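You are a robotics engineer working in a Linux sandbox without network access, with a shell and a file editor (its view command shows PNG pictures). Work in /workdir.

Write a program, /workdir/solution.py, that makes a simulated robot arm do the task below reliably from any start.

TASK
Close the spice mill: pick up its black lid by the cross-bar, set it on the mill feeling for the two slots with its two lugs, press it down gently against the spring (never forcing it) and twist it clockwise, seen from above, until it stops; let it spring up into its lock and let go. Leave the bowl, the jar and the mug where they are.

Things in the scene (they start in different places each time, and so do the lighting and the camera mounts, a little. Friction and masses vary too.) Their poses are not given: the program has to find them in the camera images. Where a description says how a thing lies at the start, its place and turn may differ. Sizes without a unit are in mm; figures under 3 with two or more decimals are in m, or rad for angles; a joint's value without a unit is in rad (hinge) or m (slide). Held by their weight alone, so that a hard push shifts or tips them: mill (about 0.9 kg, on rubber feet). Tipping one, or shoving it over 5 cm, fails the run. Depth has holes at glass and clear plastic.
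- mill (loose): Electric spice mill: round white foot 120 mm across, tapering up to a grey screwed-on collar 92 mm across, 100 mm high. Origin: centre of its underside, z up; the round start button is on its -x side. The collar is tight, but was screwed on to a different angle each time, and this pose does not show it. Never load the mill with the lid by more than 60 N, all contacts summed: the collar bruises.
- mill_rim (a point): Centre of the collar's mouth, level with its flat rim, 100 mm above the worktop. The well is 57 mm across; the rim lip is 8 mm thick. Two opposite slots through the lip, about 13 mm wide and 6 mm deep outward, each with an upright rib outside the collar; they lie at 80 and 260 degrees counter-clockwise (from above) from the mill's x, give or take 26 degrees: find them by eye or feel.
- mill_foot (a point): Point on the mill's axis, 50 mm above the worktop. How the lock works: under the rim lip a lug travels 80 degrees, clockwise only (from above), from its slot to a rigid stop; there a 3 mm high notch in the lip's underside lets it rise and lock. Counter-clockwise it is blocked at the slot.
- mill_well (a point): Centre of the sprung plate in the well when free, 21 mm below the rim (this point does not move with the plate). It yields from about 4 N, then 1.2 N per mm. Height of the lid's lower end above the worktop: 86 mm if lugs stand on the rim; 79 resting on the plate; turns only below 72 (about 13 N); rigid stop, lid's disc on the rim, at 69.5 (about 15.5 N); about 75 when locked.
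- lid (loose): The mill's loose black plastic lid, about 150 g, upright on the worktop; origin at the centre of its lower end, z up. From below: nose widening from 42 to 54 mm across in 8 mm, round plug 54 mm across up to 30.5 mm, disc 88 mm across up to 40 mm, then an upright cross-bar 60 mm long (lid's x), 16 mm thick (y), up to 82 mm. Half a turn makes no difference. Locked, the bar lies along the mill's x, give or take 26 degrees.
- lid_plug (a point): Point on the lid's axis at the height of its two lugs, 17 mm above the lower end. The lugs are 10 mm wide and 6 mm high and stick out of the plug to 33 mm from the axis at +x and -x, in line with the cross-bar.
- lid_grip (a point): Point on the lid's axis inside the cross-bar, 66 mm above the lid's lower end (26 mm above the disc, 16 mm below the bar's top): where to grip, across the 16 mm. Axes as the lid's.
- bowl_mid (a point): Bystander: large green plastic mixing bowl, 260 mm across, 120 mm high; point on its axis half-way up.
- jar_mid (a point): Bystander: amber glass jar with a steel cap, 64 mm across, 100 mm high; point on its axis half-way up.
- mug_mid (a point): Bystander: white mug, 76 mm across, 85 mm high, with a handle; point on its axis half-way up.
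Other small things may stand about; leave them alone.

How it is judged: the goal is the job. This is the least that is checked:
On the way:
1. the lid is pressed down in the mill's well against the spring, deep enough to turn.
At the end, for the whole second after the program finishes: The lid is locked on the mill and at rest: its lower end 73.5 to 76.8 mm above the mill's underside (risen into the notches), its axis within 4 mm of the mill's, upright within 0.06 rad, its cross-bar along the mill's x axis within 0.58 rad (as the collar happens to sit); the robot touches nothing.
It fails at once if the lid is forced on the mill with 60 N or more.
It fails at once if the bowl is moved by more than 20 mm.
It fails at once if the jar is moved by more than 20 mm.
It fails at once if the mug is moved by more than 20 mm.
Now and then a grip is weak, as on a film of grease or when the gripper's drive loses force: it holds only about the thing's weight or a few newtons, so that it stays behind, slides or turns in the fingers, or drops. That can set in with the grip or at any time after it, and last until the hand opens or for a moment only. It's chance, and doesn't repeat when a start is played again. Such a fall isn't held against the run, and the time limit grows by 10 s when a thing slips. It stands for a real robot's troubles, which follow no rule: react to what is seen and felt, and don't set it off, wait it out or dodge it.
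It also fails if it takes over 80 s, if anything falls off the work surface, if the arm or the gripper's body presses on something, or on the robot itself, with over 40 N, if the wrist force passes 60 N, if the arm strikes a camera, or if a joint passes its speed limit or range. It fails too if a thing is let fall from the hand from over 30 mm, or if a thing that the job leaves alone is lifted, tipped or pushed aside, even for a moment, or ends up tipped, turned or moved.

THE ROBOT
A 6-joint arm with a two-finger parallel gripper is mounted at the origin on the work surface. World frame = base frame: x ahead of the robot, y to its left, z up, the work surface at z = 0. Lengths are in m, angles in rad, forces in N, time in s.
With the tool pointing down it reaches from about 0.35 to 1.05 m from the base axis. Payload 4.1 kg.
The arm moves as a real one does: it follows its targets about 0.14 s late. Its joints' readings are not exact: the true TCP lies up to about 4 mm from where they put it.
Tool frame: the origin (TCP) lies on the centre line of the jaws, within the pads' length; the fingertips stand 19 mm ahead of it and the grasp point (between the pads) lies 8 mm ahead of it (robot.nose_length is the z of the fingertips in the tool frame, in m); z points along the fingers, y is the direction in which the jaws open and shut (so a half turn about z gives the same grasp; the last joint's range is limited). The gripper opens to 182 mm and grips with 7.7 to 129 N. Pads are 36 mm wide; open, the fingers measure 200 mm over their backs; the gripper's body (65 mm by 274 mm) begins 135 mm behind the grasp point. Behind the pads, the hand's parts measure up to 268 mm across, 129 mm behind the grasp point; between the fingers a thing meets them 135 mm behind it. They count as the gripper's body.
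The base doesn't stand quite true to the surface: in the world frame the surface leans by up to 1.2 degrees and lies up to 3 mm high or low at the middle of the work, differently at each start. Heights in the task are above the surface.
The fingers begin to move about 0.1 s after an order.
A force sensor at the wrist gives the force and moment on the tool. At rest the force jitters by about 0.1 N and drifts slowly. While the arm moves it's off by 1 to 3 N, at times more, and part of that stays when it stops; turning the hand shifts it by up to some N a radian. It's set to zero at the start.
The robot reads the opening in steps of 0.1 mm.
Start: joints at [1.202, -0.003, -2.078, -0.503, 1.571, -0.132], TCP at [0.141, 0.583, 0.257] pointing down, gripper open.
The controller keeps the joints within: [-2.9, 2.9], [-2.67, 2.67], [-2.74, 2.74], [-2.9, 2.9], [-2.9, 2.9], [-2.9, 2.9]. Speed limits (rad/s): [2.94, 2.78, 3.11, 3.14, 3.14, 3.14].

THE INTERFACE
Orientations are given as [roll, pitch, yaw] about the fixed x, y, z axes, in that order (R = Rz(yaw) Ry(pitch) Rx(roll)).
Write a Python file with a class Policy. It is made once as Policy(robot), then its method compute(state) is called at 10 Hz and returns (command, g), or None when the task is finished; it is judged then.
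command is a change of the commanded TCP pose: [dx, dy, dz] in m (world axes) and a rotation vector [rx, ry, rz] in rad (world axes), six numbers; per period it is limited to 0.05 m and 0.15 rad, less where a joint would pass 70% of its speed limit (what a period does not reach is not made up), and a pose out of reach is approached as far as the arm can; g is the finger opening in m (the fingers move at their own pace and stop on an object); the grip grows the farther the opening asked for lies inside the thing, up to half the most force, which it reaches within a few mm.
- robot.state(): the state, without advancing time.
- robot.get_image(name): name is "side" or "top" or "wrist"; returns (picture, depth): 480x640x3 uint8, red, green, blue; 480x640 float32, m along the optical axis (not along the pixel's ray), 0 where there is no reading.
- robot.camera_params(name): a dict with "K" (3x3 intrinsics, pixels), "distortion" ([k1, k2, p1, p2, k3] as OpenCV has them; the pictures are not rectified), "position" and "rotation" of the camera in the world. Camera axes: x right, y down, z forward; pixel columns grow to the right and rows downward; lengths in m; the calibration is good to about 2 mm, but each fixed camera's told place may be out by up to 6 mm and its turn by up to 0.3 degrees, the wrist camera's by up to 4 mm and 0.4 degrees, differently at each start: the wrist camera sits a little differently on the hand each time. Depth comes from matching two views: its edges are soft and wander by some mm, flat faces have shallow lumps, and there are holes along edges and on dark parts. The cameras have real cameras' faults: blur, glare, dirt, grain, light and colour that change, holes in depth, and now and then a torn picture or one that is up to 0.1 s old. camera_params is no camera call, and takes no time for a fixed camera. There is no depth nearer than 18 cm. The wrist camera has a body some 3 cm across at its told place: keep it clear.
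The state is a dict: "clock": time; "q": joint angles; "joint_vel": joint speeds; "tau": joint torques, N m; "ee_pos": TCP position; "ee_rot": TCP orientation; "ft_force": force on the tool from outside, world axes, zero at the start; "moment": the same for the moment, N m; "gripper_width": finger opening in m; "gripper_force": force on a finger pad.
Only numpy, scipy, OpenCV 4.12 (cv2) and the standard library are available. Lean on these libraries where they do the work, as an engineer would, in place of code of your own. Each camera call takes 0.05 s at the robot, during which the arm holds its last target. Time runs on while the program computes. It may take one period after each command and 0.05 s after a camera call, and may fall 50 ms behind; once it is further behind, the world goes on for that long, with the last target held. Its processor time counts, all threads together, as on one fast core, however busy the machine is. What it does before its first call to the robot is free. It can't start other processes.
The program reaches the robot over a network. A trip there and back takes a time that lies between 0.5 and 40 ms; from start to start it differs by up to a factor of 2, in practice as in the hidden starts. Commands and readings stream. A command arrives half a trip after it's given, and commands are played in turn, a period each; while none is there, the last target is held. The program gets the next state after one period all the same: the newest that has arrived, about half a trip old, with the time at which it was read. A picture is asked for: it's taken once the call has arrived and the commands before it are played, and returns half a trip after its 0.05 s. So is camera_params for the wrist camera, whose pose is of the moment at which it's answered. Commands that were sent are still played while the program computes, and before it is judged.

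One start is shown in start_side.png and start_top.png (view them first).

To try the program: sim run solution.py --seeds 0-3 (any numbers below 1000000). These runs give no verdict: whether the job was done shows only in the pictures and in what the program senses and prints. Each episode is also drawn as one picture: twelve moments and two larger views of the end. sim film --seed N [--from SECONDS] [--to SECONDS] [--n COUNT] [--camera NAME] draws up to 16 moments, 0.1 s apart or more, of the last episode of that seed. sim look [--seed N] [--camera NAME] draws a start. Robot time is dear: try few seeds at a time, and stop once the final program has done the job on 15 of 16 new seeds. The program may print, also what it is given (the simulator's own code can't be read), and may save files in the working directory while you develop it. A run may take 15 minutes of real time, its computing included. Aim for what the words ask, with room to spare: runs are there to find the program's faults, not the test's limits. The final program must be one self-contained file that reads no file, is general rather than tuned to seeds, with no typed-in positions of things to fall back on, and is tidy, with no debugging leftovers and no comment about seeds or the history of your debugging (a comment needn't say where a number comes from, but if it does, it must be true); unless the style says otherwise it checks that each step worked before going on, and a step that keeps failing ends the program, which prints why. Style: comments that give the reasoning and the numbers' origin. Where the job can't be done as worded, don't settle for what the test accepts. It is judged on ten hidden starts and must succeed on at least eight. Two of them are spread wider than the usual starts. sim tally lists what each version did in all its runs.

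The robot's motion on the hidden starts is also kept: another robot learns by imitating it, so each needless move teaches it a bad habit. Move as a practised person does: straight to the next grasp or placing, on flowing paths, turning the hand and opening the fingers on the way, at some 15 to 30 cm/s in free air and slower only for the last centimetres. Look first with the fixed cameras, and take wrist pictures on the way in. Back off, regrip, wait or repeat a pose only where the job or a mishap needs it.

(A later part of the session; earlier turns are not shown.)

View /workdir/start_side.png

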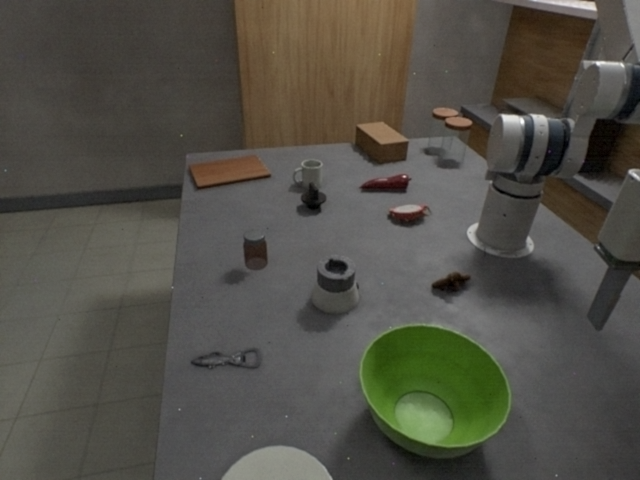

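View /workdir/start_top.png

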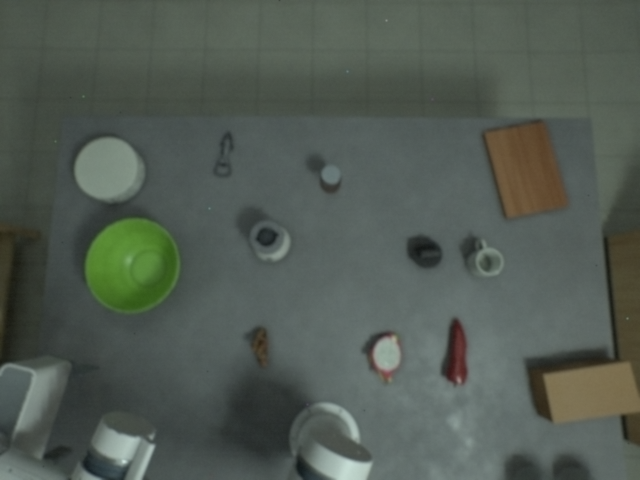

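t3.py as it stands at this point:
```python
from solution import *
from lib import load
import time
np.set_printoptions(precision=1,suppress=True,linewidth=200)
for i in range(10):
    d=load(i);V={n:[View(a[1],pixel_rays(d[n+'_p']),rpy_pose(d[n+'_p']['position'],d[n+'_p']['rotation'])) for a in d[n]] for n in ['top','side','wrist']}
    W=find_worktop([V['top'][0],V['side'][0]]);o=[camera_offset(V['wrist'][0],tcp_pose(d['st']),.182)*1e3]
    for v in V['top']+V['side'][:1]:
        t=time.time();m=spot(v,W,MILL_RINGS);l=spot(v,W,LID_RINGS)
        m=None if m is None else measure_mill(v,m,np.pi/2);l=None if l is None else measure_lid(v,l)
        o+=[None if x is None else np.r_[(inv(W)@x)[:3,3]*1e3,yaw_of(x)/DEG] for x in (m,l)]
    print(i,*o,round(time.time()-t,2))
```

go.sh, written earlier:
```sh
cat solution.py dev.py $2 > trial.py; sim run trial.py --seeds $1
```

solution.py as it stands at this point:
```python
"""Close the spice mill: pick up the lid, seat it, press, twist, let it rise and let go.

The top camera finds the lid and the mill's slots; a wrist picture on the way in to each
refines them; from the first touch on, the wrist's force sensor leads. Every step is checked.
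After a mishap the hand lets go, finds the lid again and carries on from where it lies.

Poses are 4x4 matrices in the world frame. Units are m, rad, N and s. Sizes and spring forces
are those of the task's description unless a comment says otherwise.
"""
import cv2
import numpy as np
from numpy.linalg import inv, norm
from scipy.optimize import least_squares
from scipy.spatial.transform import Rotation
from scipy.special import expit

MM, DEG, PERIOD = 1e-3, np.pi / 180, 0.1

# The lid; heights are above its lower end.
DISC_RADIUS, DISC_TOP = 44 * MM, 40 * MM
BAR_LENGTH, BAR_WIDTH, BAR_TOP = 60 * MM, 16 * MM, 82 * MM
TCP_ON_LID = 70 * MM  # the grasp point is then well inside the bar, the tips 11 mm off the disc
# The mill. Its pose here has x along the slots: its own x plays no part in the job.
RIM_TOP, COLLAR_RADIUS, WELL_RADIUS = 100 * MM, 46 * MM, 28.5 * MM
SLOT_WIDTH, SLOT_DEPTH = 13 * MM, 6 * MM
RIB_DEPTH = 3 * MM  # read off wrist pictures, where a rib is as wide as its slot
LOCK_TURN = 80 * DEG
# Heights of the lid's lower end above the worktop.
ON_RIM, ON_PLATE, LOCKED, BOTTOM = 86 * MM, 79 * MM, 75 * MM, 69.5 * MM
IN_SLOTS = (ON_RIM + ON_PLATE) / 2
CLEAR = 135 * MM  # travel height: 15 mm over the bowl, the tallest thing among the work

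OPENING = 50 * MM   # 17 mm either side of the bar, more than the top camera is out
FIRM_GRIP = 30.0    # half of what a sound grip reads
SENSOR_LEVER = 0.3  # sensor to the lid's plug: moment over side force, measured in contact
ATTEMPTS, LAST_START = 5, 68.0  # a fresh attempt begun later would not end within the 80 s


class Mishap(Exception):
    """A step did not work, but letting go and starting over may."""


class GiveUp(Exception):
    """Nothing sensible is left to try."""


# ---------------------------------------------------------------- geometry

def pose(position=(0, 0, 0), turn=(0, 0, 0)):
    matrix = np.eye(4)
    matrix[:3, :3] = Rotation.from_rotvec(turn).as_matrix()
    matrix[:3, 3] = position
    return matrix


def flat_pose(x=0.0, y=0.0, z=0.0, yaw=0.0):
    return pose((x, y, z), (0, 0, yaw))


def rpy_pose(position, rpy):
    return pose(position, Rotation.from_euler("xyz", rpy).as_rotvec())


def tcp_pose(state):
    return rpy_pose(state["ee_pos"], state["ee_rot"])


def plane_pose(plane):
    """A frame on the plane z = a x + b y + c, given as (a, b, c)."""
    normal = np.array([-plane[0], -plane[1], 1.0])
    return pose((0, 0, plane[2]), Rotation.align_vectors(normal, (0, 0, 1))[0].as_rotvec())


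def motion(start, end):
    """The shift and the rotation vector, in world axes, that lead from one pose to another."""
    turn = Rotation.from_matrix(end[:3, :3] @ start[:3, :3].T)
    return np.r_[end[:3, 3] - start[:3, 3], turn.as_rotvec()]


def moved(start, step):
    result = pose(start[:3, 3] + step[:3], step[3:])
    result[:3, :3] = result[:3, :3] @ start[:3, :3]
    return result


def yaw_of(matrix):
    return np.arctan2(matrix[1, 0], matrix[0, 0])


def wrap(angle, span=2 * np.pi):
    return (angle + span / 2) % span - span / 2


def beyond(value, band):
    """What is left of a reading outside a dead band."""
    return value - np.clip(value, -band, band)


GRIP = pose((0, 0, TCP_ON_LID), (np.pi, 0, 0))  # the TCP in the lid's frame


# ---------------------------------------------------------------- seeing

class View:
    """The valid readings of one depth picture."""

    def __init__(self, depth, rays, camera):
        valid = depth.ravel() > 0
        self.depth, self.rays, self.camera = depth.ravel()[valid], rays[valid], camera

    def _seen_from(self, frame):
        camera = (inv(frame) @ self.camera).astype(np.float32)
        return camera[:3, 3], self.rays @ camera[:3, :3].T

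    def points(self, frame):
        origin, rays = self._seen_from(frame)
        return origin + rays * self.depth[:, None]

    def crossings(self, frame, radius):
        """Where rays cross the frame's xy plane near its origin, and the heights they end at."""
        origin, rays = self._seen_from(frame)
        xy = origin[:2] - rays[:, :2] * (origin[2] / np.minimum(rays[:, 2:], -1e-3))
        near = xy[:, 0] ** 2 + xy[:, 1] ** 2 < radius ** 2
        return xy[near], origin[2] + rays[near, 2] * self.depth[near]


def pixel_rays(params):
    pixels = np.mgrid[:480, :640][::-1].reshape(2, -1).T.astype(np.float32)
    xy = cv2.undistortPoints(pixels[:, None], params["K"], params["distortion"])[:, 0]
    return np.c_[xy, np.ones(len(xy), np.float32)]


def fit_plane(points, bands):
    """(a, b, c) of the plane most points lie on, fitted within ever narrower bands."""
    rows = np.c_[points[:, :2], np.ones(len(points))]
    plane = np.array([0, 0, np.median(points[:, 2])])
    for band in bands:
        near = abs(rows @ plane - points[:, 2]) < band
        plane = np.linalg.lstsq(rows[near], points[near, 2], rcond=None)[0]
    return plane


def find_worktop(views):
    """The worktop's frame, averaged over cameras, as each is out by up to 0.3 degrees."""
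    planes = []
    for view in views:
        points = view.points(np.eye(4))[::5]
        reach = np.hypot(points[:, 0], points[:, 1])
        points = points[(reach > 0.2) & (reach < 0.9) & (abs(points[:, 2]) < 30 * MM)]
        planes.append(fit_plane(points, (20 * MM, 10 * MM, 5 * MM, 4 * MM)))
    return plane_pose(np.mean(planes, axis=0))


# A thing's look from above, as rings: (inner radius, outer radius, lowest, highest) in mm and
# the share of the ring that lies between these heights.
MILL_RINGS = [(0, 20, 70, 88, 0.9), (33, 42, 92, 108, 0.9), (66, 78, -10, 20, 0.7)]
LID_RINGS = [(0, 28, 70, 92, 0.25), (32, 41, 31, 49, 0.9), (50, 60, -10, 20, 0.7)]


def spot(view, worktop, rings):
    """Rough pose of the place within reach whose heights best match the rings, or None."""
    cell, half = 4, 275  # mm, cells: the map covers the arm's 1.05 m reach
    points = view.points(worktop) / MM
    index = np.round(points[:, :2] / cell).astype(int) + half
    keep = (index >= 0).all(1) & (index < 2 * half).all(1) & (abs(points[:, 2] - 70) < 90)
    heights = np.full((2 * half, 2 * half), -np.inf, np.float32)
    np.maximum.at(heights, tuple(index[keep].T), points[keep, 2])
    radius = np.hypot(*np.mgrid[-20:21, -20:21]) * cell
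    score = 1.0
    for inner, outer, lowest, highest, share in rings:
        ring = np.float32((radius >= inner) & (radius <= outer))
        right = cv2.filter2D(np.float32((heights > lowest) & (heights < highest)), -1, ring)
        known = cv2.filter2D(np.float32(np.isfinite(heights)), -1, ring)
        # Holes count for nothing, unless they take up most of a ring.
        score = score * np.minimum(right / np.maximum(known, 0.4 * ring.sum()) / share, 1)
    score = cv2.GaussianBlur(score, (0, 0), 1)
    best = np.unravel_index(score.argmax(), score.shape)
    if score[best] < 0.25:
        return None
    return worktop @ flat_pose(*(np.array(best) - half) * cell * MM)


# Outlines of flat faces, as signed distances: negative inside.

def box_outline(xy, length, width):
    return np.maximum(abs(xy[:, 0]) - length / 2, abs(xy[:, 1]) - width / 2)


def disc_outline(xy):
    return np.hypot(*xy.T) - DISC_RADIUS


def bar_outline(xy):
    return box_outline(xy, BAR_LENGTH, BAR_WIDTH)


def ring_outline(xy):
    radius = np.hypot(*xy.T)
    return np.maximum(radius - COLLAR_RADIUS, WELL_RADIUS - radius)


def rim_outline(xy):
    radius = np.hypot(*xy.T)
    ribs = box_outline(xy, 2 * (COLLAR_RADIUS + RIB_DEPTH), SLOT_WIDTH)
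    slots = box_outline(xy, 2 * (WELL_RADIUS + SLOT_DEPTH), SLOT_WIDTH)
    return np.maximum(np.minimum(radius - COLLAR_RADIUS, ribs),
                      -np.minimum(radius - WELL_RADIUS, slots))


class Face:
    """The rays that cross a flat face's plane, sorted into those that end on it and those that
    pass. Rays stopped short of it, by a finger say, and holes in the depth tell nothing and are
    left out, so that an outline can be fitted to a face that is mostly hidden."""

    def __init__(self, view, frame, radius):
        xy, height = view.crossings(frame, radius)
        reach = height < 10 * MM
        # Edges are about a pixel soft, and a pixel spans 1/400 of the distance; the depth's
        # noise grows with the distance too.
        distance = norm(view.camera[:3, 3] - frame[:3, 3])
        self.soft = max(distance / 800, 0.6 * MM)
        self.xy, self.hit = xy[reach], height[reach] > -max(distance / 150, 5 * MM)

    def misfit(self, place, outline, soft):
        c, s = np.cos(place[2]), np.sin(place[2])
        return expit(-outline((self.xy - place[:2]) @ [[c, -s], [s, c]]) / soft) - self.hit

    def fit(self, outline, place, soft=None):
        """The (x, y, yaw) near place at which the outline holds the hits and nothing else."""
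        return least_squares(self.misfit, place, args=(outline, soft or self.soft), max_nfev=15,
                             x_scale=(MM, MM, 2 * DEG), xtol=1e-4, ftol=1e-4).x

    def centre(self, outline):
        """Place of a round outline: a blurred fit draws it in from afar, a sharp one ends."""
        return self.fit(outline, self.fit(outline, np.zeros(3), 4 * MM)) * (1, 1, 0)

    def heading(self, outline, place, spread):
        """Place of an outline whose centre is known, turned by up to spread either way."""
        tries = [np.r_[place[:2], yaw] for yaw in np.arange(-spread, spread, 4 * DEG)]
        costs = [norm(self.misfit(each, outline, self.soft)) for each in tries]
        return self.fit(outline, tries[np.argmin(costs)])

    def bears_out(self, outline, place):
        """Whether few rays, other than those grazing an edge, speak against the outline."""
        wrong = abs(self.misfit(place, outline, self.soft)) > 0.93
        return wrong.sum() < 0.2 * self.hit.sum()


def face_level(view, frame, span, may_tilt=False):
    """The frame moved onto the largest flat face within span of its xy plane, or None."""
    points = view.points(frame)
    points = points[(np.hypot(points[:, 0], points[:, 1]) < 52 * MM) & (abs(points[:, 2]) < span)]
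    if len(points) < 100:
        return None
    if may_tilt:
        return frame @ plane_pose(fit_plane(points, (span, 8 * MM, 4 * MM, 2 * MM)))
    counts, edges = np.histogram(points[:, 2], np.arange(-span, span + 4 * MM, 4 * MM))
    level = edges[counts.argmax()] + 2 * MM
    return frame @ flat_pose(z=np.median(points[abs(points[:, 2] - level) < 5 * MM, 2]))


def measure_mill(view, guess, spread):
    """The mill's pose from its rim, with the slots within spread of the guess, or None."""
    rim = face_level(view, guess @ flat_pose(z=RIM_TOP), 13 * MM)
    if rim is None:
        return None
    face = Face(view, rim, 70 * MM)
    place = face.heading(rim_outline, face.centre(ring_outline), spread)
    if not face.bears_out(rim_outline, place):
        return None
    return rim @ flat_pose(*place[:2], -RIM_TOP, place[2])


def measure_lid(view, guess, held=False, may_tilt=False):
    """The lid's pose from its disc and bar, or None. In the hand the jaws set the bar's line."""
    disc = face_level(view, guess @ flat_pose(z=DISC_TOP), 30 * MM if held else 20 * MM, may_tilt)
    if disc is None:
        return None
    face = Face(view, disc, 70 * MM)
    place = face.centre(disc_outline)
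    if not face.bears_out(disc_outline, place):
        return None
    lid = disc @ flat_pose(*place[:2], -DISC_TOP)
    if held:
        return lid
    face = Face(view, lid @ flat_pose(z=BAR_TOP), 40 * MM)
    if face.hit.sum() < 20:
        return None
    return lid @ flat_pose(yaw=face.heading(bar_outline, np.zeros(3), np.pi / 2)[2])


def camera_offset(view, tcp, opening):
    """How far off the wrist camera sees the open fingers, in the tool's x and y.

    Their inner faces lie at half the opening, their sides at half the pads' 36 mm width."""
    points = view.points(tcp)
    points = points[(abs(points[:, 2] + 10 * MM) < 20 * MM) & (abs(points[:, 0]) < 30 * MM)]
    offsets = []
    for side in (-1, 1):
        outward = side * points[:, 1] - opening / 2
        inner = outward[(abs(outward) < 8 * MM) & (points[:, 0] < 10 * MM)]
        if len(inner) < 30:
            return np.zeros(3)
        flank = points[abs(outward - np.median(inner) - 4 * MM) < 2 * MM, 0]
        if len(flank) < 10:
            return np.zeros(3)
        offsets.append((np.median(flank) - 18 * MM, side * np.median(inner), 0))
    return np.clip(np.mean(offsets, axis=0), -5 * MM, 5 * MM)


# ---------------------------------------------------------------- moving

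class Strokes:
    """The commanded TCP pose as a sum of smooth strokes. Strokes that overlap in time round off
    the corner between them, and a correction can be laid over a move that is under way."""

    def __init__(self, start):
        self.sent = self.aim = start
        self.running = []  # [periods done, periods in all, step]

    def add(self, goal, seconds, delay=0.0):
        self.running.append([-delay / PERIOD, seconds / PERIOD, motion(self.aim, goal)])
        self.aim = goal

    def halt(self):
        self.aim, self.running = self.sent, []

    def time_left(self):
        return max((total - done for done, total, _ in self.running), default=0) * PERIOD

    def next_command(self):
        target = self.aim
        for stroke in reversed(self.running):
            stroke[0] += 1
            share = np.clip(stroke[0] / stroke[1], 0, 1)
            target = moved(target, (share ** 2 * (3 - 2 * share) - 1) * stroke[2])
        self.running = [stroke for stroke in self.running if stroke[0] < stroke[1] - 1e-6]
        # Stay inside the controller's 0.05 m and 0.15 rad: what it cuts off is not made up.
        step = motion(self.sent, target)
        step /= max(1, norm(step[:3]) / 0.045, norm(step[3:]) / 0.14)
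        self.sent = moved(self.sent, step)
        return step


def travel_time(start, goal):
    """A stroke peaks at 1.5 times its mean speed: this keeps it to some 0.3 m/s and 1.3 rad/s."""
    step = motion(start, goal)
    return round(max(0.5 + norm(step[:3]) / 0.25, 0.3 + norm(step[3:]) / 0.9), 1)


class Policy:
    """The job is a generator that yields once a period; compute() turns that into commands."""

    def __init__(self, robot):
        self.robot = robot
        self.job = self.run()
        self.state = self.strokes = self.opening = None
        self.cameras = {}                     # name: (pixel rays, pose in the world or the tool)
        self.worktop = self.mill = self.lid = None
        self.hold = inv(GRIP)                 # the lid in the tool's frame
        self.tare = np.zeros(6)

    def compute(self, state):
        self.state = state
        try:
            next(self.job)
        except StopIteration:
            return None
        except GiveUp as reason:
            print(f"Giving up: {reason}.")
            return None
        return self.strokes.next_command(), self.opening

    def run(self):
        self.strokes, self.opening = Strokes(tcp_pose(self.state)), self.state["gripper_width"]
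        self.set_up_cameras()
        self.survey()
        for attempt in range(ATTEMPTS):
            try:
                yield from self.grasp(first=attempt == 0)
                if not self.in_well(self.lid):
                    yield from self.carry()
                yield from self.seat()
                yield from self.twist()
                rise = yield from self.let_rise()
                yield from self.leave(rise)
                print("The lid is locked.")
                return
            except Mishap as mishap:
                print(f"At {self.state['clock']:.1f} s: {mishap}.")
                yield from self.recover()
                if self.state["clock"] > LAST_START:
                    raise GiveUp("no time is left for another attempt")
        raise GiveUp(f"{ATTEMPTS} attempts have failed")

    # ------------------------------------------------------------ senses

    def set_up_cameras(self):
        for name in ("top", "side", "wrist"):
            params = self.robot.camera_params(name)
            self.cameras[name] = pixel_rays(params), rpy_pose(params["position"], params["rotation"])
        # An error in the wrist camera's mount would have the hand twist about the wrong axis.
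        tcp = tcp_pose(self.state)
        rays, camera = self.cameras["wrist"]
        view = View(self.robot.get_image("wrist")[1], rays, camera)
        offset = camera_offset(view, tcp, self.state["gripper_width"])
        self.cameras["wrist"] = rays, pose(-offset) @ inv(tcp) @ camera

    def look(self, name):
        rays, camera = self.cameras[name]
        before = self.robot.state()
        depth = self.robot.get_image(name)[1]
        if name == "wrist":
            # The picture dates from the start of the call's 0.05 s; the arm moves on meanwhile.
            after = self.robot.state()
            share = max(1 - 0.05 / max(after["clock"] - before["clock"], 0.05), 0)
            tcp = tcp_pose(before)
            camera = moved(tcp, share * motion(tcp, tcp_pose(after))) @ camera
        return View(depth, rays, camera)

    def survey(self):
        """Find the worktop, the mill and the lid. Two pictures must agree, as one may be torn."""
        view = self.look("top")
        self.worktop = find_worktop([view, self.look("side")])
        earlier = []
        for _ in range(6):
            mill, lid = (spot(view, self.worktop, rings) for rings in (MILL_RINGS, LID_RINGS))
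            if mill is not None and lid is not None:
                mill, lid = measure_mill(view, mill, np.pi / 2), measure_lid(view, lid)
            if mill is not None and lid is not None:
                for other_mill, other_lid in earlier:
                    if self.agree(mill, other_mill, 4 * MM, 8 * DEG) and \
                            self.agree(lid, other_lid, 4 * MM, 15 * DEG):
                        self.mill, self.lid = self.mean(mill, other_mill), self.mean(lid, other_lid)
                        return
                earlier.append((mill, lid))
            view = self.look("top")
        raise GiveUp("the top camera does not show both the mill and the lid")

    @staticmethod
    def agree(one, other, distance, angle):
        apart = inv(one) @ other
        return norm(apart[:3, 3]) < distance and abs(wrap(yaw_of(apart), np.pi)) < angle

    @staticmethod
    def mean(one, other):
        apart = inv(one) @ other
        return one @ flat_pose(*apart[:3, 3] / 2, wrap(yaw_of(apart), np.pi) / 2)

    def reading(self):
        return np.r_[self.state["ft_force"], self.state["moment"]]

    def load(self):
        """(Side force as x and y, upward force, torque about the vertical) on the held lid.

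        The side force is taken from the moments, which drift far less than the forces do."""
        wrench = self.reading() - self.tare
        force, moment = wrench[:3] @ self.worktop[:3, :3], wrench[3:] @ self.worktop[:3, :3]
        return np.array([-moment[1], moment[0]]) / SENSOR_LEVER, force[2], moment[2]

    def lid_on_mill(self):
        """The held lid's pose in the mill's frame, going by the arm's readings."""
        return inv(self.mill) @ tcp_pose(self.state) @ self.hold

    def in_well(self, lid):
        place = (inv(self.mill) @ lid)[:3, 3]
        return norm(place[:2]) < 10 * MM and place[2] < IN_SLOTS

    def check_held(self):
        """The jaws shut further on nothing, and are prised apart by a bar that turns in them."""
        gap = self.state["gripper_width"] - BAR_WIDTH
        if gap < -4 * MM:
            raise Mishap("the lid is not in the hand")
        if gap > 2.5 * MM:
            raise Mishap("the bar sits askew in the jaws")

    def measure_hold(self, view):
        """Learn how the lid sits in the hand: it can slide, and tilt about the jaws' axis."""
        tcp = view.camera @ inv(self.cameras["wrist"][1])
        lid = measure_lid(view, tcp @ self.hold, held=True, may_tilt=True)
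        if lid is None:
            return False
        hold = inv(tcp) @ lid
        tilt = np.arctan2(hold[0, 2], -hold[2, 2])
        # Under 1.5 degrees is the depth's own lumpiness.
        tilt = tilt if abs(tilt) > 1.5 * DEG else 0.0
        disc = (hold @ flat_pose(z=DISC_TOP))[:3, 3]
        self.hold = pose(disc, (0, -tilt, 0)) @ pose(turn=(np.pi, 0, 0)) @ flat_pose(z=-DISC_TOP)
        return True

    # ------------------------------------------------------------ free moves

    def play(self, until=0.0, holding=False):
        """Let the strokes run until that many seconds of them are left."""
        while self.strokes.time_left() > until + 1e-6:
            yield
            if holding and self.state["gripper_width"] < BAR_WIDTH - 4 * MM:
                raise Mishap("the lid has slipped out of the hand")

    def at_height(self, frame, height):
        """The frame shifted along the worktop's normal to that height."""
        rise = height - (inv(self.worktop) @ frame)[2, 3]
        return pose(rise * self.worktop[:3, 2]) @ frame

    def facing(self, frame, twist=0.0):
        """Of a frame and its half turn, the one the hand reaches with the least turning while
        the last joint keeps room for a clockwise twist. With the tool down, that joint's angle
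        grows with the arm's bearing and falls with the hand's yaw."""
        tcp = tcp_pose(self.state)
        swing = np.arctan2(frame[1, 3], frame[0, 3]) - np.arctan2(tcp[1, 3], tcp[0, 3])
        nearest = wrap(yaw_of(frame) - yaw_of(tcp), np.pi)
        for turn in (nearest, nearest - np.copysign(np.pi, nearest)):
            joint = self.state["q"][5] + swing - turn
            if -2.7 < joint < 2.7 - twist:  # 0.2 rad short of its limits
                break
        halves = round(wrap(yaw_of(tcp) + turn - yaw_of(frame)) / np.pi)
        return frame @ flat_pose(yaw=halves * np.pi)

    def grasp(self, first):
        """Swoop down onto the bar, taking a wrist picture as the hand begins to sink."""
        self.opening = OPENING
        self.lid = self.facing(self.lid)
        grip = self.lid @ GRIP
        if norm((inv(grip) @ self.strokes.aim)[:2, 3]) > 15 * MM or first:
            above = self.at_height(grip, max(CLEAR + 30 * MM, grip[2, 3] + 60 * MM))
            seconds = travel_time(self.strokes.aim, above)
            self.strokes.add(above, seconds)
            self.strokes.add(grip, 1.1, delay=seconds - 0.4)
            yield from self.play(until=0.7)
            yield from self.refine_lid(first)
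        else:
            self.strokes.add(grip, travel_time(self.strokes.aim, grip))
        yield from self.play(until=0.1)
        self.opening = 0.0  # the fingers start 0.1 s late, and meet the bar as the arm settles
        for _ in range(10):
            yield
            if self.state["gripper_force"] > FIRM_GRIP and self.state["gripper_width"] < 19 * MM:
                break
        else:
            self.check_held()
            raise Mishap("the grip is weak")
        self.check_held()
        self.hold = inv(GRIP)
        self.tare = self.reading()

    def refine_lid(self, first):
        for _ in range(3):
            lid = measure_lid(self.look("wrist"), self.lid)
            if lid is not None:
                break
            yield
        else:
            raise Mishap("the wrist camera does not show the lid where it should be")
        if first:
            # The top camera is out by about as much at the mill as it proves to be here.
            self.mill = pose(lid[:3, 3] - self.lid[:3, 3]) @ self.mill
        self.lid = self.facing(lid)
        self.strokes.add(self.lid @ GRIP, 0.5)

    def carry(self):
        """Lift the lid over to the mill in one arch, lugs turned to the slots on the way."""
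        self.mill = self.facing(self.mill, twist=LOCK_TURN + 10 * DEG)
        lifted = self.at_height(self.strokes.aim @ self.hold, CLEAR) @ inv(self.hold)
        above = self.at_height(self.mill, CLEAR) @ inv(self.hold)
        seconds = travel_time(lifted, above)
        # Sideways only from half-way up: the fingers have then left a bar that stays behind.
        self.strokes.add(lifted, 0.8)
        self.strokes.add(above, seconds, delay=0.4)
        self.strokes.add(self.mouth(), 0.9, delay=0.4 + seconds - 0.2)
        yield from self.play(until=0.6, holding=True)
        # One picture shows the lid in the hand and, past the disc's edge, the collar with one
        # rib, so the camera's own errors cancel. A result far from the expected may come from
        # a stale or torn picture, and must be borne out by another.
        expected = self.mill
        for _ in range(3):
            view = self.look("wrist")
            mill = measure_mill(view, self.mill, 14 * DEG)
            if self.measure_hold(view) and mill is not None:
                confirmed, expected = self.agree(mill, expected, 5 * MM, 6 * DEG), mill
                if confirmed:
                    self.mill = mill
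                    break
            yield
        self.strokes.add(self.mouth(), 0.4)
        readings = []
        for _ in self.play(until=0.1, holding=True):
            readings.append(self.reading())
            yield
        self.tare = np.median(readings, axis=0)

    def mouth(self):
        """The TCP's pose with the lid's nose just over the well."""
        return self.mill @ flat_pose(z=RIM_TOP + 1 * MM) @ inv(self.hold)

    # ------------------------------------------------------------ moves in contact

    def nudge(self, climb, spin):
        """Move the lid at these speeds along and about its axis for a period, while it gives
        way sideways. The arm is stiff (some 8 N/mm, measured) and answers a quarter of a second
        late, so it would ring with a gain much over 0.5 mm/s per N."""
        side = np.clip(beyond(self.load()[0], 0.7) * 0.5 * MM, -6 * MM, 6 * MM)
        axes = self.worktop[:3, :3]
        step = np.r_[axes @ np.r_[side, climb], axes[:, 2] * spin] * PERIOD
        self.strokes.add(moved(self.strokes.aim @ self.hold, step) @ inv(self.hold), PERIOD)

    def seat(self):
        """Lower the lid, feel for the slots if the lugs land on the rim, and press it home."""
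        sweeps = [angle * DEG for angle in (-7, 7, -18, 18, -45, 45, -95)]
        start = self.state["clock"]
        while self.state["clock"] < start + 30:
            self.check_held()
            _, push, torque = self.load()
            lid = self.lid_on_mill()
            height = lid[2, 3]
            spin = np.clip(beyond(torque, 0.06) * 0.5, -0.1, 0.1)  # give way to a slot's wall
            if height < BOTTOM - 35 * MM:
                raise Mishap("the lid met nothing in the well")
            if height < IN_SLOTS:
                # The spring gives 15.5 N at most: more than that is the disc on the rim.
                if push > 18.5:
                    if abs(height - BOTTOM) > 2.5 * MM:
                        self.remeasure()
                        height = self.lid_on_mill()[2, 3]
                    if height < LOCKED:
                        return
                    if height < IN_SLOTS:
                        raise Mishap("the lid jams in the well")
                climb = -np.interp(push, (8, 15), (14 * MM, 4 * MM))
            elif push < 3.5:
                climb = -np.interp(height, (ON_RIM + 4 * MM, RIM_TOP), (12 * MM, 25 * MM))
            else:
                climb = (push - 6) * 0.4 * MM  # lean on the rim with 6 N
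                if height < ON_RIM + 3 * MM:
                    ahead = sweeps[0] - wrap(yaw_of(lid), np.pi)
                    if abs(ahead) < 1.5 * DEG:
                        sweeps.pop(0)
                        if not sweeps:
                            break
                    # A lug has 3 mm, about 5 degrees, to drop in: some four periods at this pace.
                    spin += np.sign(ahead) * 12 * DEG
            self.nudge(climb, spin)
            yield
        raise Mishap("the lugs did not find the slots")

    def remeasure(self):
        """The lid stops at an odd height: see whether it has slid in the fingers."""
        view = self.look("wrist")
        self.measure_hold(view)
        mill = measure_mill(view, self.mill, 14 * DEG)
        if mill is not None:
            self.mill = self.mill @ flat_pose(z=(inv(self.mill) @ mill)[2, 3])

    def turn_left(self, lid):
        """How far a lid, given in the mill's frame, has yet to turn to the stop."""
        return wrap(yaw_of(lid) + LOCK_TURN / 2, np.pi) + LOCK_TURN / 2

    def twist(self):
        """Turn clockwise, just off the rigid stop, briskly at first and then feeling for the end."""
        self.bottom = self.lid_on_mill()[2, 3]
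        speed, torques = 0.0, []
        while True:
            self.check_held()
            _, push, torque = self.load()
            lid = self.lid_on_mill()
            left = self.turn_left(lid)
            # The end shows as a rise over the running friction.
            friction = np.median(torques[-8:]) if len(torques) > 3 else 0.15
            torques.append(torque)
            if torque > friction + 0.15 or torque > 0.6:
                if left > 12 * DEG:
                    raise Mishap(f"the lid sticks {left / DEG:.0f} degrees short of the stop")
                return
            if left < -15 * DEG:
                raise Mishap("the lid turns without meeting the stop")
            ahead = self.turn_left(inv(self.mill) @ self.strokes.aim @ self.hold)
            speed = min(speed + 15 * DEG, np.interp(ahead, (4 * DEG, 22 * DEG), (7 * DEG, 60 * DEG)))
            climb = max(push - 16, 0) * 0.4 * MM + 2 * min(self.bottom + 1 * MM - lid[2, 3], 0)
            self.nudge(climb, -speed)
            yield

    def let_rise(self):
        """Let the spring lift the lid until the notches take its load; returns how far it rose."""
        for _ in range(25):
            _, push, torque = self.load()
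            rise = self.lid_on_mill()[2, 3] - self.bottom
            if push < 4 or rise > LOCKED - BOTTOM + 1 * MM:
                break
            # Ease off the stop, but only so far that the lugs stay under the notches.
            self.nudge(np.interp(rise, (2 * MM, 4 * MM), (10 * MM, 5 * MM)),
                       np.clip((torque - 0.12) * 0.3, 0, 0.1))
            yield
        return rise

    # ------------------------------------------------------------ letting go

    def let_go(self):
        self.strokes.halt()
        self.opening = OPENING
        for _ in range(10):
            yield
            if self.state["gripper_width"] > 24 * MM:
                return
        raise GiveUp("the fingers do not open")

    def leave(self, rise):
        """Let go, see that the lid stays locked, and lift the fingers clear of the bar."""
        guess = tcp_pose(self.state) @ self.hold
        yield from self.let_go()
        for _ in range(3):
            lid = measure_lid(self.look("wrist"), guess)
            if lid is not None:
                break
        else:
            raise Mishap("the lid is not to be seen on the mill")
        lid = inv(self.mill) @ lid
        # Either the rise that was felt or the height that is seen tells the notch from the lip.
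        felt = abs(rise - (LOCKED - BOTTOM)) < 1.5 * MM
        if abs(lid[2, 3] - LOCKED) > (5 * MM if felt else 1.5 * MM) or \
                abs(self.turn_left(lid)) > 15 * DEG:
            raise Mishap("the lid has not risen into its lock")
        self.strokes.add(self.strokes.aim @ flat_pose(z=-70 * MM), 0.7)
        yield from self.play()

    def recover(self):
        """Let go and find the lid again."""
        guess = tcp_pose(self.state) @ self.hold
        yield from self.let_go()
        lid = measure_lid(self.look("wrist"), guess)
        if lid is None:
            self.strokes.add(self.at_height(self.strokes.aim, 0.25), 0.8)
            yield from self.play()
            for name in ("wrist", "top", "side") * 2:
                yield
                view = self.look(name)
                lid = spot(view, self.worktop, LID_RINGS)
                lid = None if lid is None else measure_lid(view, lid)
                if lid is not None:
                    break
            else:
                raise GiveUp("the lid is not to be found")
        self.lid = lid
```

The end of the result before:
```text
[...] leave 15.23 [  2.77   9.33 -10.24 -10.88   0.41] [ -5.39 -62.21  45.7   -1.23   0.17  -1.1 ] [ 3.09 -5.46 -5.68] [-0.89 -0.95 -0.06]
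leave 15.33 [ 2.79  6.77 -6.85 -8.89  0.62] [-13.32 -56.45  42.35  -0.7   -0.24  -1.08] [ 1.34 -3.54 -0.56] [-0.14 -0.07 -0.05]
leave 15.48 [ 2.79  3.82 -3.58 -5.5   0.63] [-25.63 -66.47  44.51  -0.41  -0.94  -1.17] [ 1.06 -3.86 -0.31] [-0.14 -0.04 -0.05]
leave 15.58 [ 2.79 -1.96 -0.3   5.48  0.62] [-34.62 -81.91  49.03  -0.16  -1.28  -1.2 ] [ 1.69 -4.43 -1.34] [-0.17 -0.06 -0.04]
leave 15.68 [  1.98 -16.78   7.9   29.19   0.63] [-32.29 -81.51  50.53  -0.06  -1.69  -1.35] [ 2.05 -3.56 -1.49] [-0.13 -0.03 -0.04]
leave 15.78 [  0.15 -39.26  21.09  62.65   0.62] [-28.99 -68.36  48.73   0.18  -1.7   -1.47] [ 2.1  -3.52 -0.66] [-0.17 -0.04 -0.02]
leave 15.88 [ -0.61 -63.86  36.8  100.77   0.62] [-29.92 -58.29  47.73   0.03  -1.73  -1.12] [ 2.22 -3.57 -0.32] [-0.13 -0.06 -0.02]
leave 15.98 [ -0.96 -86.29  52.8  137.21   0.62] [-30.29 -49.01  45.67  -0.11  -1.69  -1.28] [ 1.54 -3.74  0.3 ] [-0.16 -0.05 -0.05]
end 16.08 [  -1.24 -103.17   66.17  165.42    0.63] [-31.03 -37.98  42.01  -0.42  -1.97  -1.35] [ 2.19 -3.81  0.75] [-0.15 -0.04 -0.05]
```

```bash
cd /workdir; python3 - <<'E'
s=open('solution.py').read()
def rep(a,b):
    global s
    assert s.count(a)==1,a
    s=s.replace(a,b)
def between(a,b,new):
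    global s
    i=s.index(a); j=s.index(b,i); s=s[:i]+new+s[j:]
between('class View:','def fit_plane','''class View:
    """One depth picture, with its pixels' rays and the camera's pose."""

    def __init__(self, depth, rays, camera):
        self.depth, self.rays, self.camera = depth, rays, camera

    def _readings(self, frame, radius):
        """Camera position, rays and depths in a frame; cropped to a ball about its origin."""
        window = np.s_[:, :]
        if radius:
            x, y, z = (inv(self.camera) @ frame)[:3, 3]
            half = 1.3 * radius / max(z, radius)  # 1.3: a ball looks larger off the axis
            window = (slice(*np.searchsorted(self.rays[:, 320, 1], (y / z - half, y / z + half))),
                      slice(*np.searchsorted(self.rays[240, :, 0], (x / z - half, x / z + half))))
        valid = self.depth[window] > 0
        camera = (inv(frame) @ self.camera).astype(np.float32)
        return camera[:3, 3], self.rays[window][valid] @ camera[:3, :3].T, self.depth[window][valid]

    def points(self, frame, radius=None):
        origin, rays, depth = self._readings(frame, radius)
        return origin + rays * depth[:, None]

    def crossings(self, frame, radius):
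        """Where rays cross the frame's xy plane near its origin, and the heights they end at."""
        origin, rays, depth = self._readings(frame, radius)
        xy = origin[:2] - rays[:, :2] * (origin[2] / np.minimum(rays[:, 2:], -1e-3))
        near = np.hypot(*xy.T) < radius
        return xy[near], origin[2] + rays[near, 2] * depth[near]


def pixel_rays(params):
    """Each pixel's ray at unit depth. Distortion is smooth: a coarse grid is scaled up."""
    pixels = np.mgrid[1.5:640:4, 1.5:480:4].T.reshape(-1, 1, 2).astype(np.float32)
    xy = cv2.undistortPoints(pixels, params["K"], params["distortion"]).reshape(120, 160, 2)
    return np.dstack([cv2.resize(xy, (640, 480)), np.ones((480, 640), np.float32)])


''')
rep("    points = view.points(frame)\n    points = points[(np.hypot","    points = view.points(frame, 60 * MM)\n    points = points[(np.hypot")
between("        earlier = []\n","                for other_mill",'''        earlier, mill, lid = [], None, None
        for _ in range(6):
            if mill is None or lid is None or len(earlier) > 1:
                mill, lid = (spot(view, self.worktop, rings) for rings in (MILL_RINGS, LID_RINGS))
            if mill is not None and lid is not None:
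                mill, lid = measure_mill(view, mill, np.pi / 2), measure_lid(view, lid)
            if mill is not None and lid is not None:
''')
rep('''        self.xy, self.hit = xy[reach], height[reach] > -max(distance / 150, 5 * MM)
''','''        xy, hit = xy[reach], height[reach] > -max(distance / 150, 5 * MM)
        thin = len(xy) // 8000 + 1  # enough for a fit, and quick enough to do on the move
        self.xy, self.hit = xy[::thin], hit[::thin]
''')
between("    def nudge(","    def seat(",'''    def nudge(self, climb, spin, drift=(0, 0)):
        """Move the lid at these speeds along and about its axis for a period, while it gives
        way sideways. The arm answers a quarter of a second late, so 8 mm/s carries it 2 mm too
        far: less than the plug's 3 mm of play, and it cannot rattle from wall to wall."""
        side = np.clip(beyond(self.load()[0], 0.7) * 1.0 * MM + drift, -8 * MM, 8 * MM)
        axes = self.worktop[:3, :3]
        step = np.r_[axes @ np.r_[side, climb], axes[:, 2] * spin] * PERIOD
        self.strokes.add(moved(self.strokes.aim @ self.hold, step) @ inv(self.hold), PERIOD)

''')
between("                # The spring gives 15.5","            elif push < 3.5",'''                # Deep enough when height and spring force both say so. The spring gives 15.5 N
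                # at most and the sensor may be 3 N off: more than their sum is a rigid stop.
                if push > 18.5 or (push > 12.5 and height < TURNS_BELOW - 0.5 * MM):
                    if abs(height - TWIST_HEIGHT) > 2.5 * MM:
                        self.remeasure()
                        height = self.lid_on_mill()[2, 3]
                    if height < TURNS_BELOW + 1.5 * MM:
                        return
                    if height < IN_SLOTS and push > 18.5:
                        raise Mishap("the lid jams in the well")
                climb = -np.interp(push, (7, 12), (14 * MM, 5 * MM))
''')
rep("IN_SLOTS = (","TURNS_BELOW = 72 * MM\nTWIST_HEIGHT = (TURNS_BELOW + BOTTOM) / 2\nIN_SLOTS = (")
rep("(12 * MM, 25 * MM))","(14 * MM, 30 * MM))")
between("    def twist(","    # ------------------------------------------------------------ letting go",'''    def twist(self):
        """Turn clockwise between lip and rigid stop, briskly at first, then feeling for the end."""
        level = min(self.lid_on_mill()[2, 3], TWIST_HEIGHT)
        speed, torques, stuck = 0.0, [], 0
        while True:
            self.check_held()
            _, push, torque = self.load()
            lid = self.lid_on_mill()
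            left = self.turn_left(lid)
            if left < -15 * DEG:
                raise Mishap("the lid turns without meeting the stop")
            # Running friction is some 0.1 N m; a stop shows as a rise over it. The mill's feet
            # should hold about 1 N m (25 N at a radius of 50 mm), so it stays where it is.
            friction = np.median(torques[-8:]) if len(torques) > 3 else 0.1
            if torque < min(friction + 0.15, 0.55):
                torques.append(torque)
                ahead = self.turn_left(inv(self.mill) @ self.strokes.aim @ self.hold)
                speed = min(max(speed, 0) + 12 * DEG,
                            np.interp(ahead, (2 * DEG, 20 * DEG), (9 * DEG, 60 * DEG)))
            elif left < 10 * DEG:
                return
            else:
                # Too soon for the stop: the lugs catch on the lip. Ease off and go deeper.
                stuck += 1
                if stuck > 20:
                    raise Mishap(f"the lid sticks {left / DEG:.0f} degrees short of the stop")
                speed = -10 * DEG
                if push < 18.5:
                    level -= 0.3 * MM
            if push > 18.5:
                level, climb = max(level, lid[2, 3] + 0.5 * MM), (push - 17) * 1.0 * MM
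            else:
                climb = np.clip(3 * (level - lid[2, 3]), -5 * MM, 5 * MM)
            self.nudge(climb, -speed)
            yield

    def let_rise(self):
        """Let the spring lift the lid into the notches; returns whether it was felt to rise."""
        start = (inv(self.worktop) @ self.mill @ self.lid_on_mill())[:3, 3]
        for _ in range(30):
            _, push, torque = self.load()
            lid = self.lid_on_mill()
            gone = (inv(self.worktop) @ self.mill @ lid)[:3, 3] - start
            # The hand is 0.2 s from being open: stop short, so as not to pull the mill up.
            risen = gone[2] > LOCKED - TWIST_HEIGHT - 0.8 * MM
            if risen or push < 4:
                return risen
            # On reversing, the joints come unstuck one by one and the hand wanders sideways:
            # steer it back. Ease off the stop, but keep the lugs against it, under the notches.
            self.nudge(np.interp(gone[2], (1 * MM, 3 * MM), (12 * MM, 6 * MM)),
                       np.clip((torque - 0.15) * 0.3, 0, 0.1), drift=-4 * gone[:2])
            yield
        return False

''')
rep('''                rise = yield from self.let_rise()
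                yield from self.leave(rise)''','''                felt = yield from self.let_rise()
                yield from self.leave(felt)''')
rep("def leave(self, rise)","def leave(self, felt)")
rep("        felt = abs(rise - (LOCKED - BOTTOM)) < 1.5 * MM\n","")
open('solution.py','w').write(s)
d=open('dev.py').read()
d+='''
    def leave(s,felt):
        print('felt',felt,'hold',(s.hold[:3,3]*1e3).round(1),'tilt',round(np.degrees(s.hold[0,2]),1))
        yield from super().leave(felt)
    def turn_left(s,lid):
        if s.opening>0: print('seen',(lid[:3,3]*1e3).round(1),round(yaw_of(lid)/DEG,1))
        return super().turn_left(lid)
'''
open('dev.py','w').write(d)
E
cat > summ.py <<'E'
import pickle,sys,re,numpy as np
y=lambda m:np.degrees(np.arctan2(m[1,0],m[0,0]))
t=open('o.txt').read()
for seed,fn in zip(re.findall(r'seed (\d+): ',t),re.findall(r'ex/r\d+.pkl',t)):
    log,views=pickle.load(open(fn,'rb'))[:2]; o=''
    for w in ['seat','twist','let_rise','leave']:
        L=[l for l in log if l['w']==w]
        if L: o+=' | %s %.1fs side %.1f push %.1f..%.1f M %.2f end h %.1f yaw %.1f'%(w,len(L)/10,max(np.linalg.norm(l['load'][0]) for l in L),min(l['load'][1] for l in L),max(l['load'][1] for l in L),max(abs(l['load'][2]) for l in L),L[-1]['lid'][2,3]*1e3,y(L[-1]['lid']))
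    C=[l for l in log if l['w']=='carry']
    if C: d=np.linalg.inv(C[0]['mill'])@C[-1]['mill']; o+=' | corr %s %.1f'%((d[:3,3]*1e3).round(1),y(d))
    print(seed,fn,len(views),'pics',o)
E
python3 t3.py | cut -c1-120; bash go.sh 1-4 | tee o.txt; python3 summ.py
```

```text
0 [-2.8  0.8  0. ] [583.4 176.9   0.5  45.6] [684.9   7.4   2.4 -63.2] [584.6 177.6   0.5  43.7] [685.3   6.9   1.1 -61.
1 [-0.2 -0.3  0. ] [538.6  92.   -0.3 -81.2] [ 483.1 -100.4   -0.9  -38.2] [539.9  92.4  -2.7 -80.7] [ 485.3 -100.6   -1
2 [-1.9 -3.1  0. ] [ 618.5 -150.1   -2.9  -58.1] [537.2 158.4  -1.9  38.4] [ 618.4 -149.4   -3.6  -55.4] [538.4 160.   -
3 [-3.5  0.6  0. ] [555.6 217.1   0.6  40.3] [539.6 -82.2   1.5 -29.7] [555.1 217.9  -2.3  37. ] [540.  -81.8  -1.3 -33.
4 [ 0.3 -0.2  0. ] [ 470.2 -161.5   -0.3   63.6] [572.4 265.2  -1.4  80.2] [ 470.3 -161.2    0.5   66. ] [572.6 264.9  -
5 [-0.8  0.8  0. ] [ 563.2 -120.1   -0.3   74.8] [435.3 224.   -2.4  29.4] [ 564.1 -120.8   -2.2   73.4] [436.4 224.6  -
6 [2.5 0.7 0. ] [ 484.4 -180.5    1.7   39.2] [495.8 283.1   2.2  65.9] [ 484.8 -178.9    3.7   34.9] [495.6 283.9   2.4
7 [-1.6 -1.3  0. ] [ 554.6 -143.1   -2.4   78.2] [488.6 180.   -1.4  21. ] [ 554.5 -142.6   -0.3   78. ] [488.2 180.2   
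8 [-0.6 -1.1  0. ] [543.  195.4   0.6  69.3] [501.7 -15.6  -1.1 -65.3] [543.  196.   -0.1  70.7] [502.3 -15.8   1.2 -64.
9 [0.2 1.5 0. ] [ 459.7 -137.6    4.2   73.5] [623.7 146.8   3.   52. ] [ 459.9 -137.     4.3   77.1] [623.1 146.6   5.4
seed 1: ran (15.37 s, 0.19 s of it while the program computed)
  peaks (forces smoothed over 0.04 s; joint_speed as a share of its limit): {'wrist_N': 23.59, 'joint_speed': 0.49}
  printed:
    felt True hold [ 0.2 -1.2 71.2] tilt 0.0
    seen [ 0.2  1.4 76.1] -81.9
    The lid is locked.
    ex/r6908.pkl
seed 2: ran (15.27 s, 0.2 s of it while the program computed)
  peaks (forces smoothed over 0.04 s; joint_speed as a share of its limit): {'wrist_N': 14.7, 'joint_speed': 0.33}
  printed:
    felt True hold [-1.4 -1.2 70.9] tilt 0.0
    seen [-1.5  1.2 75.3] -80.1
    The lid is locked.
    ex/r6910.pkl
seed 3: ran (16.57 s, 0.19 s of it while the program computed)
  peaks (forces smoothed over 0.04 s; joint_speed as a share of its limit): {'wrist_N': 17.19, 'joint_speed': 0.33}
  printed:
    felt True hold [-2.6 -1.4 72.3] tilt 0.0
    seen [ 1.2  0.8 75.5] -79.8
    The lid is locked.
    ex/r6909.pkl
seed 4: ran (15.49 s, 0.21 s of it while the program computed)
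  peaks (forces smoothed over 0.04 s; joint_speed as a share of its limit): {'wrist_N': 22.32, 'joint_speed': 0.33}
  printed:
    felt True hold [ 0.6 -1.3 70.6] tilt 0.0
    seen [ 0.2 -0.4 76.6] -81.2
    The lid is locked.
    ex/r6911.pkl
seed 1 drawn, picture: /workdir/pics/film_16_1.png
seed 2 drawn, picture: /workdir/pics/film_16_2.png
seed 3 drawn, picture: /workdir/pics/film_16_3.png
seed 4 drawn, picture: /workdir/pics/film_16_4.png
4 run
1 ex/r6908.pkl 8 pics  | seat 2.3s side 4.9 push -0.8..13.9 M 0.12 end h 71.7 yaw -0.6 | twist 2.4s side 5.3 push 12.5..25.0 M 0.32 end h 71.4 yaw -81.7 | let_rise 1.1s side 9.5 push 8.4..15.9 M 0.41 end h 74.6 yaw -83.0 | leave 0.9s side 4.1 push 0.1..9.5 M 0.06 end h 134.3 yaw -82.8 | corr [-3.   0.8  1.2] -2.4
2 ex/r6910.pkl 6 pics  | seat 2.1s side 3.2 push -0.6..13.2 M 0.08 end h 71.9 yaw 0.1 | twist 2.1s side 4.3 push 13.1..15.8 M 0.18 end h 70.7 yaw -78.7 | let_rise 1.1s side 9.8 push 8.1..13.7 M 0.28 end h 74.0 yaw -80.5 | leave 0.9s side 3.9 push 0.6..9.1 M 0.08 end h 132.8 yaw -80.6 | corr [3.2 3.2 0.2] -4.8
3 ex/r6909.pkl 6 pics  | seat 2.1s side 3.3 push -0.5..12.8 M 0.04 end h 71.9 yaw -0.0 | twist 2.3s side 5.4 push 13.0..15.0 M 0.16 end h 70.3 yaw -80.2 | let_rise 0.9s side 9.1 push 10.2..16.2 M 0.27 end h 73.1 yaw -81.9 | leave 0.9s side 3.1 push 0.2..9.3 M 0.09 end h 132.8 yaw -82.3 | corr [-0.6 -0.2  2.8] 0.1
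4 ex/r6911.pkl 6 pics  | seat 2.3s side 3.5 push -0.5..14.5 M 0.04 end h 71.9 yaw -0.0 | twist 2.4s side 2.8 push 13.7..23.4 M 0.11 end h 71.4 yaw -81.3 | let_rise 1.1s side 8.4 push 10.6..14.6 M 0.34 end h 74.5 yaw -83.0 | leave 0.9s side 4.3 push 0.7..9.9 M 0.06 end h 134.1 yaw -83.0 | corr [-2.5 -1.5 -1.5] 2.0
```

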